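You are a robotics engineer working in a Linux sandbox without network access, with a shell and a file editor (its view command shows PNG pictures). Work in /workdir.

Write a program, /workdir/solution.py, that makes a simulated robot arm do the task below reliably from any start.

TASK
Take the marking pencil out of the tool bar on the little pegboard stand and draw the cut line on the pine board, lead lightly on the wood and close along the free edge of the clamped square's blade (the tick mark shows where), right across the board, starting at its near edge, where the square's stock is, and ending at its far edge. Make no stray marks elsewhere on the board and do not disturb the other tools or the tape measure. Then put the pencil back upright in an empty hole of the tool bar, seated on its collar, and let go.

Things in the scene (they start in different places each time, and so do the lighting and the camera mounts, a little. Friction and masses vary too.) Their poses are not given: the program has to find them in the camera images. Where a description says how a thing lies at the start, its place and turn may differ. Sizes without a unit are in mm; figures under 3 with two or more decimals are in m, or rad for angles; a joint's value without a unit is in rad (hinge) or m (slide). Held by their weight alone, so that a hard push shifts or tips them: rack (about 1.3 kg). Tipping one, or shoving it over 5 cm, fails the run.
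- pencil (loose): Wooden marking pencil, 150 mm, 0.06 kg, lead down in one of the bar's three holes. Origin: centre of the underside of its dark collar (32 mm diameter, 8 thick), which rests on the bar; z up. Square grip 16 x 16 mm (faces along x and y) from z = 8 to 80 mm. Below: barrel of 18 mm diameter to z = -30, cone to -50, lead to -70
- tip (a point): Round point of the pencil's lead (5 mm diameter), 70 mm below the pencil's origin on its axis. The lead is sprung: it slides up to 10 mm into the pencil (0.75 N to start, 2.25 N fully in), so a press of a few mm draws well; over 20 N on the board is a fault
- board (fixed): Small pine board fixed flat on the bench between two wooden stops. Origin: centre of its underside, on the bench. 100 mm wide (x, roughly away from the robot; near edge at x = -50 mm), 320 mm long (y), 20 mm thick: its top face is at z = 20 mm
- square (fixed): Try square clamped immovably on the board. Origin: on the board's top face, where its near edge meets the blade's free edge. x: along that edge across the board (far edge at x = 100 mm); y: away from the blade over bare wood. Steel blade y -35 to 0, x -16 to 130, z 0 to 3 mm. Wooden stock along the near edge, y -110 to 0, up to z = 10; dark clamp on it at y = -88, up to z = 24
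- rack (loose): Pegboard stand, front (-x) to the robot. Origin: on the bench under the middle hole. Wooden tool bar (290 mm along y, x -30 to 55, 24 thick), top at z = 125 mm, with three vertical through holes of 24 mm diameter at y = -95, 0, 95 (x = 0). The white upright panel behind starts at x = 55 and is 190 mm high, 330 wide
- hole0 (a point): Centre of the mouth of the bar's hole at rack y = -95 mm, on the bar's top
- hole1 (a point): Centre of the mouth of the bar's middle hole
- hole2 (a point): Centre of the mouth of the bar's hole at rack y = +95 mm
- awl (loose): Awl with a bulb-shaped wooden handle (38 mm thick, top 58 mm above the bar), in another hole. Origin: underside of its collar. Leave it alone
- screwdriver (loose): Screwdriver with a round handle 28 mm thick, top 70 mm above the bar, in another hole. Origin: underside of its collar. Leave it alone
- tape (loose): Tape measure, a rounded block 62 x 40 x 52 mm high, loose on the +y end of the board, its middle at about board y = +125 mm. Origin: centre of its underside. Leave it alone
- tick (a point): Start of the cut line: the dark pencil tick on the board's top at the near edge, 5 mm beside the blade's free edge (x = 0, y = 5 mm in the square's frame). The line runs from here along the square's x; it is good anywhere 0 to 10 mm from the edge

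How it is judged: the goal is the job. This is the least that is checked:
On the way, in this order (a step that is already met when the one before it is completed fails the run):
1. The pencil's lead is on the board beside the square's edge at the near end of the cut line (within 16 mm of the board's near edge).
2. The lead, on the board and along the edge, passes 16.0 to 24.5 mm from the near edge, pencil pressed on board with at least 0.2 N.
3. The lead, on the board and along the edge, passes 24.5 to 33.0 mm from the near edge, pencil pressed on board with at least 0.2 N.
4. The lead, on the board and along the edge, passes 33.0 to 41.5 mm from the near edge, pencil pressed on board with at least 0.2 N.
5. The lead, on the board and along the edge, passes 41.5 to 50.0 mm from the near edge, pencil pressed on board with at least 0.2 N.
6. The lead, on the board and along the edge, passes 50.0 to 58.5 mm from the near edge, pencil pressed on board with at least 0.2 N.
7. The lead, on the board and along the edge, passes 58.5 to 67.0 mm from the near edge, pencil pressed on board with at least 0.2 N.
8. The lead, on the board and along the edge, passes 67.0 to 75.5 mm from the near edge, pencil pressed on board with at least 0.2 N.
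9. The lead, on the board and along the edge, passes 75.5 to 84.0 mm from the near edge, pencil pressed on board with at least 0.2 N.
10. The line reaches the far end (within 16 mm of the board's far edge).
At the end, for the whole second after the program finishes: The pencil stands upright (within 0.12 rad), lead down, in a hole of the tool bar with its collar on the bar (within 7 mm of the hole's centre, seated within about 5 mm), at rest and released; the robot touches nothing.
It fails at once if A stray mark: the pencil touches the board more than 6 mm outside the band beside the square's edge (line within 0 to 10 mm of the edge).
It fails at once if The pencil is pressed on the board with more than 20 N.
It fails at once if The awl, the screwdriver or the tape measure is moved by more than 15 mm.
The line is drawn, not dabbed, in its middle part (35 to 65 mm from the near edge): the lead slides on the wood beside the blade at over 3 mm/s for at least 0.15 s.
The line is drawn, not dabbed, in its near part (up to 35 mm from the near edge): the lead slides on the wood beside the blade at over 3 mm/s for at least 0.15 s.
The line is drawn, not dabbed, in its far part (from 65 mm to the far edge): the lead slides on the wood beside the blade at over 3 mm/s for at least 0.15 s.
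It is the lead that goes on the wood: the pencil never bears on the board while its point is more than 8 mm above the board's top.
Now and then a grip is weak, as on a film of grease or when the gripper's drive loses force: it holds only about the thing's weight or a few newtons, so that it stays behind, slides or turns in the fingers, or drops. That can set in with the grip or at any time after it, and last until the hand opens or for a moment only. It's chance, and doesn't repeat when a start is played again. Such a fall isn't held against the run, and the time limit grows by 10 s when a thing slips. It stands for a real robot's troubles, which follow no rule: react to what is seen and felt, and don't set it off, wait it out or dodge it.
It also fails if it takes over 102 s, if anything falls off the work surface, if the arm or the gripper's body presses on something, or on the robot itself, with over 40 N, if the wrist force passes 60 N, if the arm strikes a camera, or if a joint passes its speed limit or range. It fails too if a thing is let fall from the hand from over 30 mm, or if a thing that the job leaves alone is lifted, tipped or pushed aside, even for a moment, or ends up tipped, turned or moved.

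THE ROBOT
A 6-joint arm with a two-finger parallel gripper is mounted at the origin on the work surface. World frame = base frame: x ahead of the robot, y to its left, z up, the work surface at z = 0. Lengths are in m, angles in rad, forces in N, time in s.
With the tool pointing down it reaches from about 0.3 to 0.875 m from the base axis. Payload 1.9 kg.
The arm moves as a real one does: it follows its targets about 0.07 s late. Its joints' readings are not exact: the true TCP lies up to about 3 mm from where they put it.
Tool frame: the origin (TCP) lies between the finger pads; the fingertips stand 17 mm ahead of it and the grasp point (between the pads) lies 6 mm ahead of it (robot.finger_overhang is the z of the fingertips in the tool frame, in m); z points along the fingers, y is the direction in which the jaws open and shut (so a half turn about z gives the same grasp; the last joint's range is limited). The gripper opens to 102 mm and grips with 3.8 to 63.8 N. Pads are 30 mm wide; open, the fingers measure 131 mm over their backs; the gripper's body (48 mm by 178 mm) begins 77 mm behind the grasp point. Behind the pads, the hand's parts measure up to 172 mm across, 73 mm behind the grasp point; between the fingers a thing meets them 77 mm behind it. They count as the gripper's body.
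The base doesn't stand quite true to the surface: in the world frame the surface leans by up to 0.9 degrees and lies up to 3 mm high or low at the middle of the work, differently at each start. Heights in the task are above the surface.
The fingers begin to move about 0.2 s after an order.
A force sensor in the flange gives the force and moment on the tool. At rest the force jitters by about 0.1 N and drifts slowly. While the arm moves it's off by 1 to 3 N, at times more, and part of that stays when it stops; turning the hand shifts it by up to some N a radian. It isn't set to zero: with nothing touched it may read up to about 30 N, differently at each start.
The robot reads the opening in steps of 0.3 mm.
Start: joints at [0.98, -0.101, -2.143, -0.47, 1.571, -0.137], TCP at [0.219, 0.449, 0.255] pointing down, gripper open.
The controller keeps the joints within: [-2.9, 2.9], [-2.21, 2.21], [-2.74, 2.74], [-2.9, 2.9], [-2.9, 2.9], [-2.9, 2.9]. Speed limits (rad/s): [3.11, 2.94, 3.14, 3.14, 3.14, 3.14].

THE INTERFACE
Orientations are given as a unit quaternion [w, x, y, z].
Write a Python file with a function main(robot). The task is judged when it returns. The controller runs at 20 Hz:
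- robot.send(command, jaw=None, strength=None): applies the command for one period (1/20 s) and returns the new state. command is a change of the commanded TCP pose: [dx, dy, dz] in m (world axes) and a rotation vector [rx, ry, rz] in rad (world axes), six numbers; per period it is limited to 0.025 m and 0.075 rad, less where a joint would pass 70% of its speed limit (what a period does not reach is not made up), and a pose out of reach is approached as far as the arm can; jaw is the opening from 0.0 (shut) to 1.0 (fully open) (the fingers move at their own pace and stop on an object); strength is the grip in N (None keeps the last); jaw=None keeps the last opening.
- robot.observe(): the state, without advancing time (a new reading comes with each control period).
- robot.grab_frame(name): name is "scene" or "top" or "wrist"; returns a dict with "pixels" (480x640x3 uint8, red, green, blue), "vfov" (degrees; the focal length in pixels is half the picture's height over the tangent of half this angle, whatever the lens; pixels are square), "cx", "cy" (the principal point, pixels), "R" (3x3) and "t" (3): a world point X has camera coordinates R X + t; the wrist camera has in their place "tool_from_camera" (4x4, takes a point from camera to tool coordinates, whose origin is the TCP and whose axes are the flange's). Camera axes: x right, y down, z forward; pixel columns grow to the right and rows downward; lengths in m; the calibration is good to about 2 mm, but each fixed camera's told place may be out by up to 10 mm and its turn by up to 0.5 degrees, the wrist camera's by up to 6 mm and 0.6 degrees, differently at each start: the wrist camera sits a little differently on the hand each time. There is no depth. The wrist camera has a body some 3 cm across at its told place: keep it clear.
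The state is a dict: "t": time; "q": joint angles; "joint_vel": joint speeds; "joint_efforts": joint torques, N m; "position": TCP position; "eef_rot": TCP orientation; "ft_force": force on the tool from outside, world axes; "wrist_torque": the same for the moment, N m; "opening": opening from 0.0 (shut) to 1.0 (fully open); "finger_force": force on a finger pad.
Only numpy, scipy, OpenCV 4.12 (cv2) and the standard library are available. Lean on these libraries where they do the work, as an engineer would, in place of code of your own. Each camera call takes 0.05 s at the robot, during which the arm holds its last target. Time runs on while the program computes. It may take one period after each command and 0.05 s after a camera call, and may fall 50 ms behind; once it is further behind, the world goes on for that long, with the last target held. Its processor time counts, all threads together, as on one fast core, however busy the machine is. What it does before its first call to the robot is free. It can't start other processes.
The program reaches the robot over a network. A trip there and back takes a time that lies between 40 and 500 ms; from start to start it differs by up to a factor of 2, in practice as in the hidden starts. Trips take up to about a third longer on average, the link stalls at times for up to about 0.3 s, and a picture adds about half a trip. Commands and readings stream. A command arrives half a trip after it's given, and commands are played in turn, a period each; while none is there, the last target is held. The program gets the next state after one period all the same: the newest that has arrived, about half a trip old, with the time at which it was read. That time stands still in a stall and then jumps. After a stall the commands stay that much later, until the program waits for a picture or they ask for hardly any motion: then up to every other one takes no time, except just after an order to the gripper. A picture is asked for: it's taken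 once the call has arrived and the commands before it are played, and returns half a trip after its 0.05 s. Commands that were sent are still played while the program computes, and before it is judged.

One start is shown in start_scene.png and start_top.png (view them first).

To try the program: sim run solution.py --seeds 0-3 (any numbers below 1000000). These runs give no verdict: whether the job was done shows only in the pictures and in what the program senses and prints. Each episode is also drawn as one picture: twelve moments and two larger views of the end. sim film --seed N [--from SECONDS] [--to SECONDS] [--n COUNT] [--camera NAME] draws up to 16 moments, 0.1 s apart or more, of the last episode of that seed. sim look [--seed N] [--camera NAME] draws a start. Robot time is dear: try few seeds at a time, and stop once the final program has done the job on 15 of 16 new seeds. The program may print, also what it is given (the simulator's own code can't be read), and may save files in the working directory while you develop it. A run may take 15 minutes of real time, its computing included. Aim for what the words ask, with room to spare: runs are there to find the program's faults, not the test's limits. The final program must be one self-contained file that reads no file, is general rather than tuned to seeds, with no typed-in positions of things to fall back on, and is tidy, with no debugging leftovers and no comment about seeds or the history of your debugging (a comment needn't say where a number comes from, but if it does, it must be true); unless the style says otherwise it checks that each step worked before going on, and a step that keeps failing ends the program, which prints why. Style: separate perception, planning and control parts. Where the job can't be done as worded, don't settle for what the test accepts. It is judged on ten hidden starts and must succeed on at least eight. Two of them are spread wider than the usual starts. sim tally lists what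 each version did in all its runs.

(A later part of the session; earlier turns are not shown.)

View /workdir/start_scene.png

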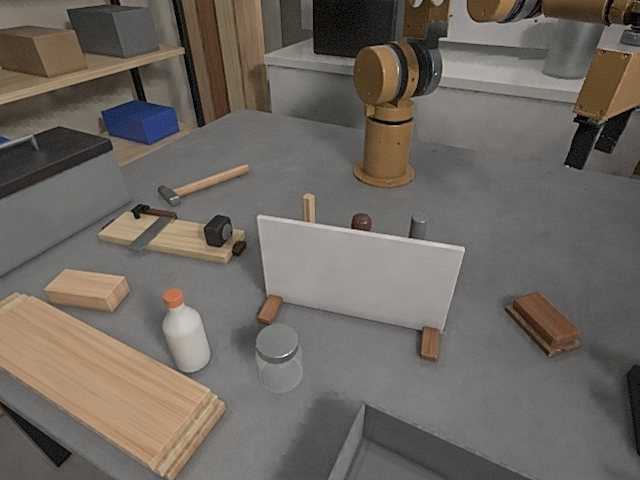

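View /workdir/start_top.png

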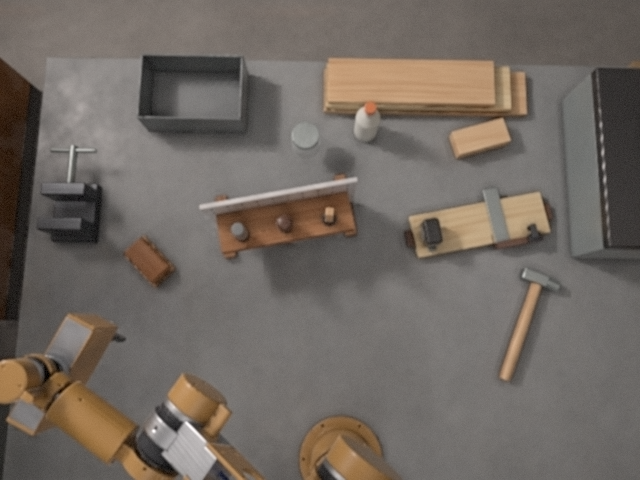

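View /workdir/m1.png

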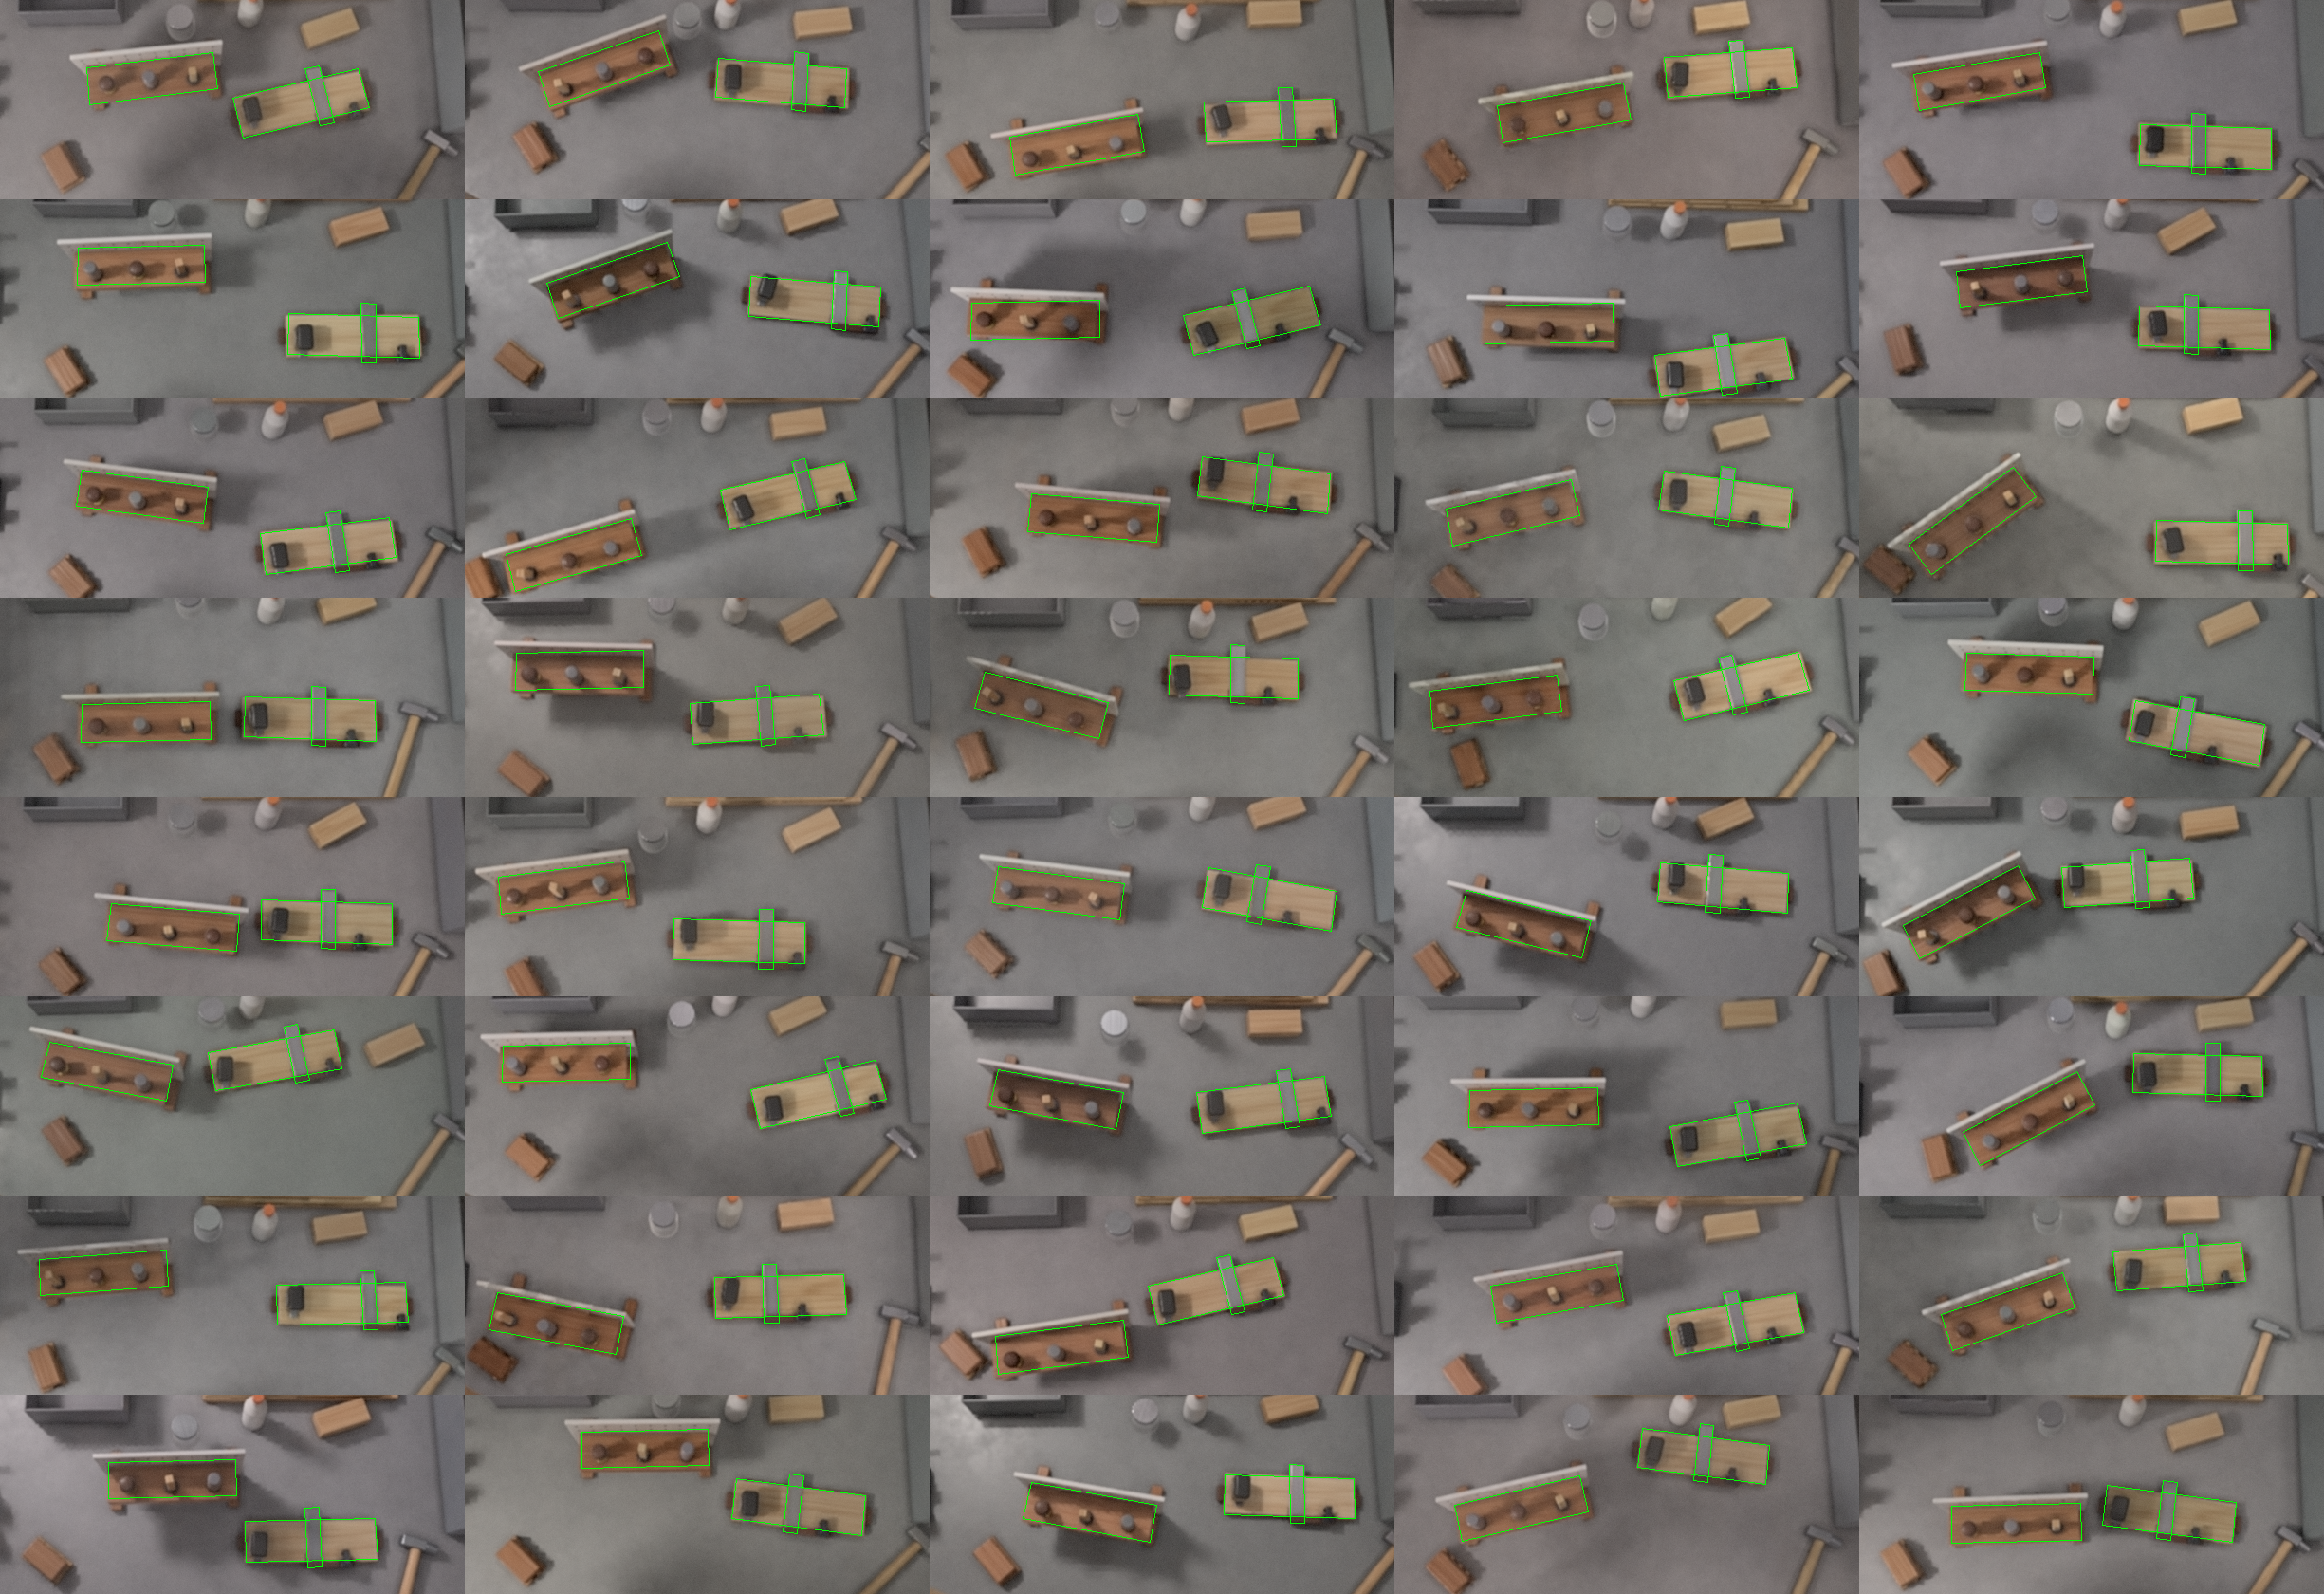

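```bash
cd /workdir && wc -l solution.py && sed -n 1,480p solution.py
```

```bash
cd /workdir && sed -n 480,960p solution.py
```

```bash
cd /workdir && sed -n 960,1460p solution.py
```

```text
1438 solution.py
"""Take the marking pencil from its stand, rule the cut line along the square, put it back.

Three parts: perception (camera pictures to poses), control (smooth, force-guarded motion)
and planning (the steps of the job, with their checks and recoveries).
Poses are 4x4 matrices; lengths are in m unless they go through MM, box() or rings().
"""
from collections import namedtuple
from functools import partial
from itertools import product

import cv2
import numpy as np
from scipy.optimize import least_squares
from scipy.spatial.transform import Rotation

MM = 1e-3
UP = np.array([0.0, 0.0, 1.0])


class Failure(Exception):
    """A step that cannot be completed; the message says why."""


class Dropped(Exception):
    """The pencil has left the hand."""


# ---------------------------------------------------------------- geometry

def pose(position=(0, 0, 0), rotvec=(0, 0, 0)):
    T = np.eye(4)
    T[:3, :3] = cv2.Rodrigues(np.array(rotvec, float))[0]
    T[:3, 3] = position
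    return T


def inverse(T):
    return np.linalg.inv(T)


def apply(T, points):
    return np.asarray(points) @ T[:3, :3].T + T[:3, 3]


def shifted(T, offset):
    return pose(offset) @ T


def nudge(x):
    return pose(x[:3], x[3:])


def turned(T, yaw):
    """T turned on the spot about the vertical."""
    return pose(T[:3, 3], (0, 0, yaw)) @ pose(-T[:3, 3]) @ T


def small_turn(T):
    return np.array([T[2, 1] - T[1, 2], T[0, 2] - T[2, 0], T[1, 0] - T[0, 1]]) / 2


def rotvec_of(T):
    return Rotation.from_matrix(T[:3, :3]).as_rotvec()


def yaw_of(T):
    return np.arctan2(T[1, 0], T[0, 0])


def wrap(angle):
    return (angle + np.pi) % (2 * np.pi) - np.pi


def hand_down(position, yaw):
    """Tool pose with the fingers pointing down and the camera's side (tool x) towards yaw."""
    return pose(position, (0, 0, yaw)) @ pose(rotvec=(np.pi, 0, 0))


def lying_pose(position, heading, slope=0.0):
    """Pose of a pencil that lies with its point towards heading and its top end raised by slope."""
    return pose(position, (heading + np.pi / 2) * UP) @ pose(rotvec=(slope - np.pi / 2, 0, 0))


def heading_of(pencil):
    """Compass direction of a lying pencil's point."""
    return azimuth(-pencil[:3, 2])


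def azimuth(point):
    return np.arctan2(point[1], point[0])


def swing(a, b):
    """The least rotation that takes unit vector a to unit vector b."""
    return Rotation.align_vectors([b], [a])[0].as_rotvec()


def tool_pose(state):
    return pose(state["position"], Rotation.from_quat(state["eef_rot"], scalar_first=True).as_rotvec())


def box(x, y, z):
    """Corners of a box whose extents are given in mm."""
    return np.array([(a, b, c) for a in x for b in y for c in z], float) * MM


def rings(*sections, n=24):
    """Points on circles about the z axis, each given as (radius, z) in mm."""
    a = np.linspace(0, 2 * np.pi, n, endpoint=False)
    return np.vstack([np.c_[r * np.cos(a), r * np.sin(a), np.full(n, z)] for r, z in sections]) * MM


# Sizes, each in its thing's own frame; the pencil's edges are bevelled.
BAR_TOP, BOARD_TOP, BOARD_WIDTH = 125 * MM, 20 * MM, 100 * MM
HOLES = np.array([(0, y, 125) for y in (-95, 0, 95)]) * MM
TIP = np.array([0, 0, -70]) * MM
COLLAR_RADIUS = 16 * MM
GRIP = np.vstack([box((-8, 8), (-7, 7), (8, 79)), box((-7, 7), (-8, 8), (8, 79)), box((-7, 7), (-7, 7), (80,))])
COLLAR = rings((14.9, 0), (15.7, 0.8), (15.7, 7.2), (14.9, 8))
BARREL = rings((9, 0), (9, -30), (4, -50))
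LEAD = rings((2.5, -50), (2.5, -67.5), (1.7, -69.3))
GRASP_POINT = 6 * MM
JAW_SPAN = 102 * MM


# ---------------------------------------------------------------- perception

WARM = np.array([1.0, 0.0, -1.0])    # colour weights that tell wood from grey
LIGHT = np.full(3, 1 / 3)
ANY = np.zeros(3)                    # stands for a change of colour of either sign

# Silhouette samples: points on a thing, their outward normals in the picture, and colour
# weights under which the inside is brighter than the outside.
Edges = namedtuple("Edges", "points normals weights")


class Picture:
    """A camera frame; a wrist frame also keeps the state of the hand that took it."""

    def __init__(self, frame, state):
        self.rgb = frame["pixels"].astype(np.float32)
        self.focal = self.rgb.shape[0] / 2 / np.tan(np.radians(frame["vfov"]) / 2)
        self.centre = np.array([frame["cx"], frame["cy"]])
        self.tool = tool_pose(state)
        self.gap = state["opening"] * JAW_SPAN
        if "tool_from_camera" in frame:
            self.told_mount = np.array(frame["tool_from_camera"])
        else:
            self.from_world = np.vstack([np.c_[frame["R"], frame["t"]], [0, 0, 0, 1]])

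    def project(self, camera_from_thing, points):
        p = apply(camera_from_thing, points)
        return p[..., :2] / np.maximum(p[..., 2:], 0.02) * self.focal + self.centre

    def sample(self, uv):
        flat = uv.reshape(-1, uv.shape[-2], 2).astype(np.float32)
        colours = cv2.remap(self.rgb, flat, None, cv2.INTER_LINEAR, borderMode=cv2.BORDER_REPLICATE)
        return colours.reshape(*uv.shape[:-1], 3)

    def silhouette(self, T, corners, margin=0):
        """Mask of a convex solid, grown by margin pixels."""
        mask = np.zeros(self.rgb.shape[:2], np.uint8)
        hull = cv2.convexHull(np.int32(np.round(self.project(T, corners))))
        cv2.fillConvexPoly(mask, hull, 1)
        if margin:
            cv2.polylines(mask, [hull], True, int(margin > 0), 2 * abs(margin))
        return mask > 0


def within(mask, uv):
    """Which pixel positions fall on a mask; those outside the picture do not."""
    u, v = np.round(uv[..., 0]).astype(int), np.round(uv[..., 1]).astype(int)
    uc, vc = np.clip(u, 0, mask.shape[1] - 1), np.clip(v, 0, mask.shape[0] - 1)
    return mask[vc, uc] & (u == uc) & (v == vc)


def outline(picture, T, corners, weights, step=4):
    """Edges along the silhouette of a convex solid, about step pixels apart."""
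    uv = picture.project(T, corners)
    start = cv2.convexHull(uv.astype(np.float32), returnPoints=False).ravel()
    end = np.roll(start, -1)
    along = uv[end] - uv[start]
    length = np.hypot(*along.T)
    walked = np.cumsum(length)
    at = np.arange(step / 2, walked[-1], step)
    side = np.searchsorted(walked, at)
    back = ((walked[side] - at) / length[side])[:, None]
    points = corners[start[side]] * back + corners[end[side]] * (1 - back)
    normals = along[side, ::-1] * [1, -1] / length[side, None]
    return Edges(points, normals, np.tile(weights, (len(at), 1)))


def select(edges, keep):
    return Edges(*(field[keep] for field in edges))


def join(*parts):
    return Edges(*(np.vstack(fields) for fields in zip(*parts)))


def bar_edges(picture, T):
    bar = outline(picture, T, box((-30, 55), (-145, 145), (101, 125)), WARM, 6)
    panel = outline(picture, T, box((55, 56), (-165, 165), (125, 190)), LIGHT - WARM / 2, 8)
    x, y, z = panel.points.T / MM
    hides_bar = (z > 189) & (abs(y) < 135) & (x < 55.5) & (inverse(T)[0, 3] > 60 * MM)
    return join(select(bar, bar.points[:, 0] < 40 * MM), select(panel, hides_bar))


def square_edges(picture, T):
    board = outline(picture, T, box((0, 100), (-90, 70), (-20, 0)), WARM)
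    x, y, _ = board.points.T / MM
    free = ((y > 10) & (y < 69)) | ((y > -89) & (y < -40) & (x > 50))
    blade = outline(picture, T, box((-16, 130), (-35, 0), (0, 3)), -WARM)
    return join(select(board, free), select(blade, abs(blade.points[:, 0] - 51 * MM) < 45 * MM))


def seen_past(mask, picture, T, edges):
    """The edges that are in the picture and not behind the mask."""
    return select(edges, within(~mask, picture.project(T, edges.points)))


def hand_mask(picture, camera_from_tool, margin):
    """The pixels that the fingers and the gripper's body cover."""
    half = picture.gap / MM / 2
    mask = picture.silhouette(camera_from_tool, box((0, 26), (-90, 90), (-90, -71)), margin)
    for side in (-1, 1):
        finger = np.vstack([box((-15, 15), side * np.array([half, half + 12]), (17,)),
                            box((-15, 15), side * np.array([half, half + 30]), (-30, -71))])
        mask |= picture.silhouette(camera_from_tool, finger, margin)
    return mask


def fingertip_edges(picture, T):
    """The tips and backs of the two fingers, dark against the bench."""
    parts = []
    for side in (-1, 1):
        half = picture.gap / MM / 2
        finger = outline(picture, T, box((13,), side * np.array([half + 3, half + 9.5]), (-3, 17)), -LIGHT, 2)
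        _, y, z = finger.points.T / MM
        parts.append(select(finger, (z > -2) & (abs(y) > half + 4)))
    return join(*parts)


def standing_pencil_edges(picture, T):
    collar = outline(picture, T, COLLAR, -LIGHT, 3)
    grip = outline(picture, T, GRIP, LIGHT, 2)
    return join(seen_past(picture.silhouette(T, GRIP, 2), picture, T, collar),
                seen_past(~picture.silhouette(T, COLLAR, -2), picture, T, grip))


def held_pencil_edges(picture, T, hand, press, in_hole):
    """The pencil seen from its top end, between the fingers, with the lead pressed in by press."""
    # At this slant the grip's edges show just inside its bevels.
    grip = outline(picture, T, box((-7.2, 7.2), (-7.3, 7.3), (8, 79)), WARM + LIGHT / 2, 2)
    end = outline(picture, T, box((-7.3, 7.3), (-6, 6), (79.5,)), ANY, 3)
    flank = (grip.normals[:, 0] > 0.8) & (np.arange(len(grip.points)) % 3 == 0)
    parts = [select(grip, flank | (grip.normals[:, 1] < -0.8)), select(end, abs(end.normals[:, 1]) > 0.8)]
    hidden = hand | picture.silhouette(T, GRIP, 2)
    solids = [(rings((15.5, 7.5)), -LIGHT, 5), (COLLAR, -LIGHT, 5)]
    if not in_hole:
        solids += [(BARREL, WARM, 2), (LEAD + press * UP, -LIGHT, 1)]
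    for solid, weights, step in solids:
        parts.append(seen_past(hidden, picture, T, outline(picture, T, solid, weights, step)))
        hidden = hidden | picture.silhouette(T, solid, 1)
    return join(*parts)


def fallen_pencil_edges(picture, T):
    wood = join(outline(picture, T, GRIP, WARM), outline(picture, T, BARREL, WARM))
    collar, lead = outline(picture, T, COLLAR, -LIGHT, 2), outline(picture, T, LEAD, -LIGHT, 2)
    return join(seen_past(picture.silhouette(T, COLLAR, 2), picture, T, wood), collar, lead)


def strength(step, weights):
    """How strongly colour steps (inside less outside) show the expected edges."""
    either = 0.5 * abs(step @ LIGHT) + 0.7 * abs(step @ WARM)
    return np.where(weights.any(-1), (step * weights).sum(-1), either)


def find_edges(picture, T, edges, reach):
    """Look for each edge up to reach pixels either side; gives those found and their pixels."""
    uv = picture.project(T, edges.points)
    steps = np.arange(-reach - 1.5, reach + 1.6, 0.5)
    tangents = edges.normals[:, ::-1] * [-1, 1]
    colours = sum(picture.sample((uv + k * tangents)[:, None] + steps[:, None] * edges.normals[:, None])
                  for k in (-1, 0, 1)) / 3
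    drop = strength(colours[:, :-4] - colours[:, 4:], edges.weights[:, None])
    best = drop[:, 1:-1].argmax(1) + 1
    before, peak, after = (drop[np.arange(len(best)), best + k] for k in (-1, 0, 1))
    offset = steps[best + 2] + 0.25 * (before - after) / np.minimum(before - 2 * peak + after, -1e-6)
    found = (peak > 8) & (peak >= before) & (peak >= after)
    return select(edges, found), (uv + offset[:, None] * edges.normals)[found]


def misfit(picture, T, edges, pixels):
    return ((picture.project(T, edges.points) - pixels) * edges.normals).sum(1)


def contrast(picture, uv, edges):
    """Mean capped contrast (0 to 1) across edges laid at uv, which may have leading axes."""
    step = picture.sample(uv - 1.5 * edges.normals) - picture.sample(uv + 1.5 * edges.normals)
    return np.clip(strength(step, edges.weights) / 25, -1, 1).mean(-1)


def best_shift(picture, T, edges, radius, step):
    """Slide a thing across the picture to where its edges fit best; gives score and new pose."""
    grid = np.arange(-radius, radius + 0.1, step)
    shifts = np.dstack(np.meshgrid(grid, grid)).reshape(-1, 2)
    scores = contrast(picture, picture.project(T, edges.points) + shifts[:, None], edges)
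    depth = apply(T, edges.points)[:, 2].mean()
    return scores.max(), shifted(T, np.r_[shifts[scores.argmax()] * depth / picture.focal, 0])


def pine_and_red(rgb, grey):
    """How much each colour looks like pale pine, like the red-brown bar, like the white panel."""
    r, g, b = np.moveaxis(rgb / grey, -1, 0)
    total = r + g + b + 0.15
    red, yellow, light = (r - g) / total, (g - b) / total, total / 3
    ramp = lambda value, full: np.clip(value / full, 0, 1).astype(np.float32)
    return (ramp(yellow, 0.05) * ramp(light - 0.6, 0.3) * ramp(1.8 * yellow - red, 0.03),
            ramp(red - 0.7 * yellow, 0.06) * ramp(red, 0.08),
            ramp(light - 1.1, 0.3) * ramp(0.12 - red - yellow, 0.12))


class Overview:
    """Rough poses of the rack and the square, by template matching in the top picture."""

    CELL = 5 * MM

    def __init__(self, picture):
        self.picture = picture
        self.grey = np.median(picture.rgb[::4, ::4].reshape(-1, 3), axis=0)
        self.xs, self.ys = np.arange(0.15, 0.95, self.CELL), np.arange(-0.75, 0.75, self.CELL)

    def colours(self, points):
        return pine_and_red(self.picture.sample(self.picture.project(self.picture.from_world, points)), self.grey)

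    def plane(self, z):
        x, y = np.meshgrid(self.xs, self.ys, indexing="ij")
        return self.colours(np.dstack([x, y, np.full_like(x, z)]))

    def match(self, layers):
        """Best pose of a template: per map, weighted rectangles (x0, x1, y0, y1 in mm, weight)."""
        grid = np.arange(-40, 41) * self.CELL / MM
        x, y = np.meshgrid(grid, grid, indexing="ij")
        best = (-np.inf, None)
        for yaw in np.radians(np.arange(-63, 64, 3)):
            u, v = x * np.cos(yaw) + y * np.sin(yaw), y * np.cos(yaw) - x * np.sin(yaw)
            score = 0
            for image, rectangles in layers:
                kernel = np.zeros(x.shape, np.float32)
                for x0, x1, y0, y1, weight in rectangles:
                    inside = (u > x0) & (u < x1) & (v > y0) & (v < y1)
                    kernel[inside] += weight / inside.sum()
                score = score + cv2.filter2D(image, -1, kernel, borderType=cv2.BORDER_CONSTANT)
            i, j = np.unravel_index(score.argmax(), score.shape)
            if score[i, j] > best[0]:
                best = (score[i, j], pose((self.xs[i], self.ys[j], 0), (0, 0, yaw)))
        return best

    def rack(self):
        _, red, white = self.plane(BAR_TOP)
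        score, rack = self.match([
            (red, [(-30, 50, -145, 145, 1), (-60, -36, -145, 145, -0.4),
                   (-30, 50, 150, 175, -0.2), (-30, 50, -175, -150, -0.2)]),
            (white, [(55, 85, -165, 165, 0.4)])])
        if score < 0.35:
            raise Failure("the rack is not to be seen in the top picture")
        return rack

    def board_and_square(self):
        pine, _, _ = self.plane(BOARD_TOP)
        score, board = self.match([
            (pine, [(-50, 50, -160, 160, 1), (-75, -54, -160, 160, -0.5), (54, 75, -160, 160, -0.5),
                    (-50, 50, 164, 190, -0.3), (-50, 50, -190, -164, -0.3), (-20, 20, 110, 140, -0.2)])])
        if score < 0.2:
            raise Failure("the board is not to be seen in the top picture")
        # The blade is the 35 mm gap in the pine with pine on both sides.
        ys = np.arange(-160, 100)
        x, y = np.meshgrid(np.arange(-10, 41, 5), ys)
        profile = self.colours(apply(board, np.dstack([x * MM, y * MM, np.full(x.shape, BOARD_TOP)])))[0].mean(1)
        gap = np.correlate(profile, np.r_[np.full(15, 1 / 30), np.full(35, -1 / 35), np.full(15, 1 / 30)])
        return board, board @ pose((-BOARD_WIDTH / 2, ys[gap.argmax() + 50] * MM, BOARD_TOP))

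    def bare_bench(self, points):
        """Whether the bench looks empty at all the points."""
        colours = self.picture.sample(self.picture.project(self.picture.from_world, points)) / self.grey
        return bool(np.all(np.ptp(colours, axis=-1) < 0.2 * colours.max(-1)) and colours.min() > 0.45)

    def new_dark_spot(self, later, hole):
        """Where a later picture, with the arm back in place, has darkened as under the collar; or None."""
        x, y = np.meshgrid(np.arange(0.1, 0.95, 2 * MM), np.arange(-0.75, 0.75, 2 * MM), indexing="ij")
        points = np.dstack([x, y, np.full_like(x, 20 * MM)])
        uv = later.project(later.from_world, points)
        before, after = (cv2.GaussianBlur(p.sample(uv)[..., 0], (0, 0), 1.5) + 25 for p in (self.picture, later))
        darkening = np.log(before / after) * within(np.ones(later.rgb.shape[:2], bool), uv)
        darkening -= np.median(darkening)
        hand = later.silhouette(later.from_world @ later.tool, box((-30, 110), (-95, 95), (-250, 20)))
        vacated = later.silhouette(later.from_world @ hole, rings((16, 0), (12, 80)), 9)
        darkening[within(hand | vacated, uv)] = 0
        spot = np.unravel_index(darkening.argmax(), darkening.shape)
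        return points[spot] if darkening[spot] > 0.15 else None


def fit_edges(picture, model, place, spread, reaches):
    """Fit a model to one picture.

    place(x) is the thing's pose in the camera's frame for parameters x, which are expected
    within spread of zero. Gives x, its covariance and the share of the edges that agree.
    """
    spread = np.array(spread)
    x, covariance, agreement = np.zeros(len(spread)), np.diag(spread ** 2), 0.0
    for reach in reaches:
        edges = model(picture, place(x))
        if len(edges.points) < 15:
            break
        seen, scale = find_edges(picture, place(x), edges, reach), max(reach / 4, 0.6)

        def residuals(y):
            errors = misfit(picture, place(y * spread), *seen) / scale
            return np.r_[scale * np.sign(errors) * np.sqrt(np.log1p(errors ** 2)), y]

        fit = least_squares(residuals, x / spread, ftol=1e-4)
        x, covariance = fit.x * spread, inverse(fit.jac.T @ fit.jac) * np.outer(spread, spread)
        agreement = (abs(misfit(picture, place(x), *seen)) < 1.2).sum() / len(edges.points)
    return x, covariance, agreement


class Survey:
    """Poses of the things and the wrist camera's true mount, fitted jointly to wrist pictures."""

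    SPREAD = {"mount": [0.003, 0.003, 0.003, 0.005, 0.005, 0.015],
              "rack": [0.02, 0.02, 0.008, 0.008, 0.008, 0.1],
              "square": [0.02, 0.02, 0.008, 0.008, 0.008, 0.1],
              "pencil": [0.01, 0.01, 0.0007, 0.005, 0.005, 0.2],
              "fallen": [0.01, 0.01, 0.01, 0.15, 0.15, 0.2]}
    MODELS = {"rack": bar_edges, "square": square_edges, "pencil": standing_pencil_edges,
              "fallen": fallen_pencil_edges}
    ARM_ERROR = np.array([0.0004] * 3 + [0.0015] * 3)    # of the hand's pose, from picture to picture
    FINGER_ERROR = np.array([0.0003, 0.0002, 0.001, 0.002, 0.002, 0.015])    # of the fingers in the tool frame

    def __init__(self):
        self.guess = {"mount": np.eye(4)}
        self.correction = {"mount": np.zeros(6)}
        self.sightings = []
        self.mount_known = False

    def __getitem__(self, name):
        return self.guess[name] @ nudge(self.correction[name])

    def forget(self, name):
        self.sightings = [sighting for sighting in self.sightings if sighting[0] != name]

    def expect(self, name, T):
        """Start afresh on a thing, from a rough pose."""
        self.forget(name)
        self.guess[name], self.correction[name] = T, np.zeros(6)

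    def camera_from_tool(self, picture):
        return inverse(self["mount"] @ picture.told_mount)

    def camera_from_world(self, picture):
        return self.camera_from_tool(picture) @ inverse(picture.tool)

    def visible_model(self, name, picture):
        """A thing's model less the edges that the hand, and what it may hold, can hide."""
        T = self.camera_from_tool(picture)
        hidden = hand_mask(picture, T, 6)
        if picture.gap < 20 * MM:
            hidden |= picture.silhouette(T, box((-16, 16), (-16, 16), (-40, 120)), 4)
        return lambda picture, T: seen_past(hidden, picture, T, self.MODELS[name](picture, T))

    def align(self, name, picture, turns, radius, step):
        """Correct a rough pose by an exhaustive search over shifts and turns about the vertical."""
        camera, start = self.camera_from_world(picture), self[name]
        model, results = self.visible_model(name, picture), []
        for turn in np.radians(turns):
            T = camera @ turned(start, turn)
            edges = model(picture, T)
            if len(edges.points):
```

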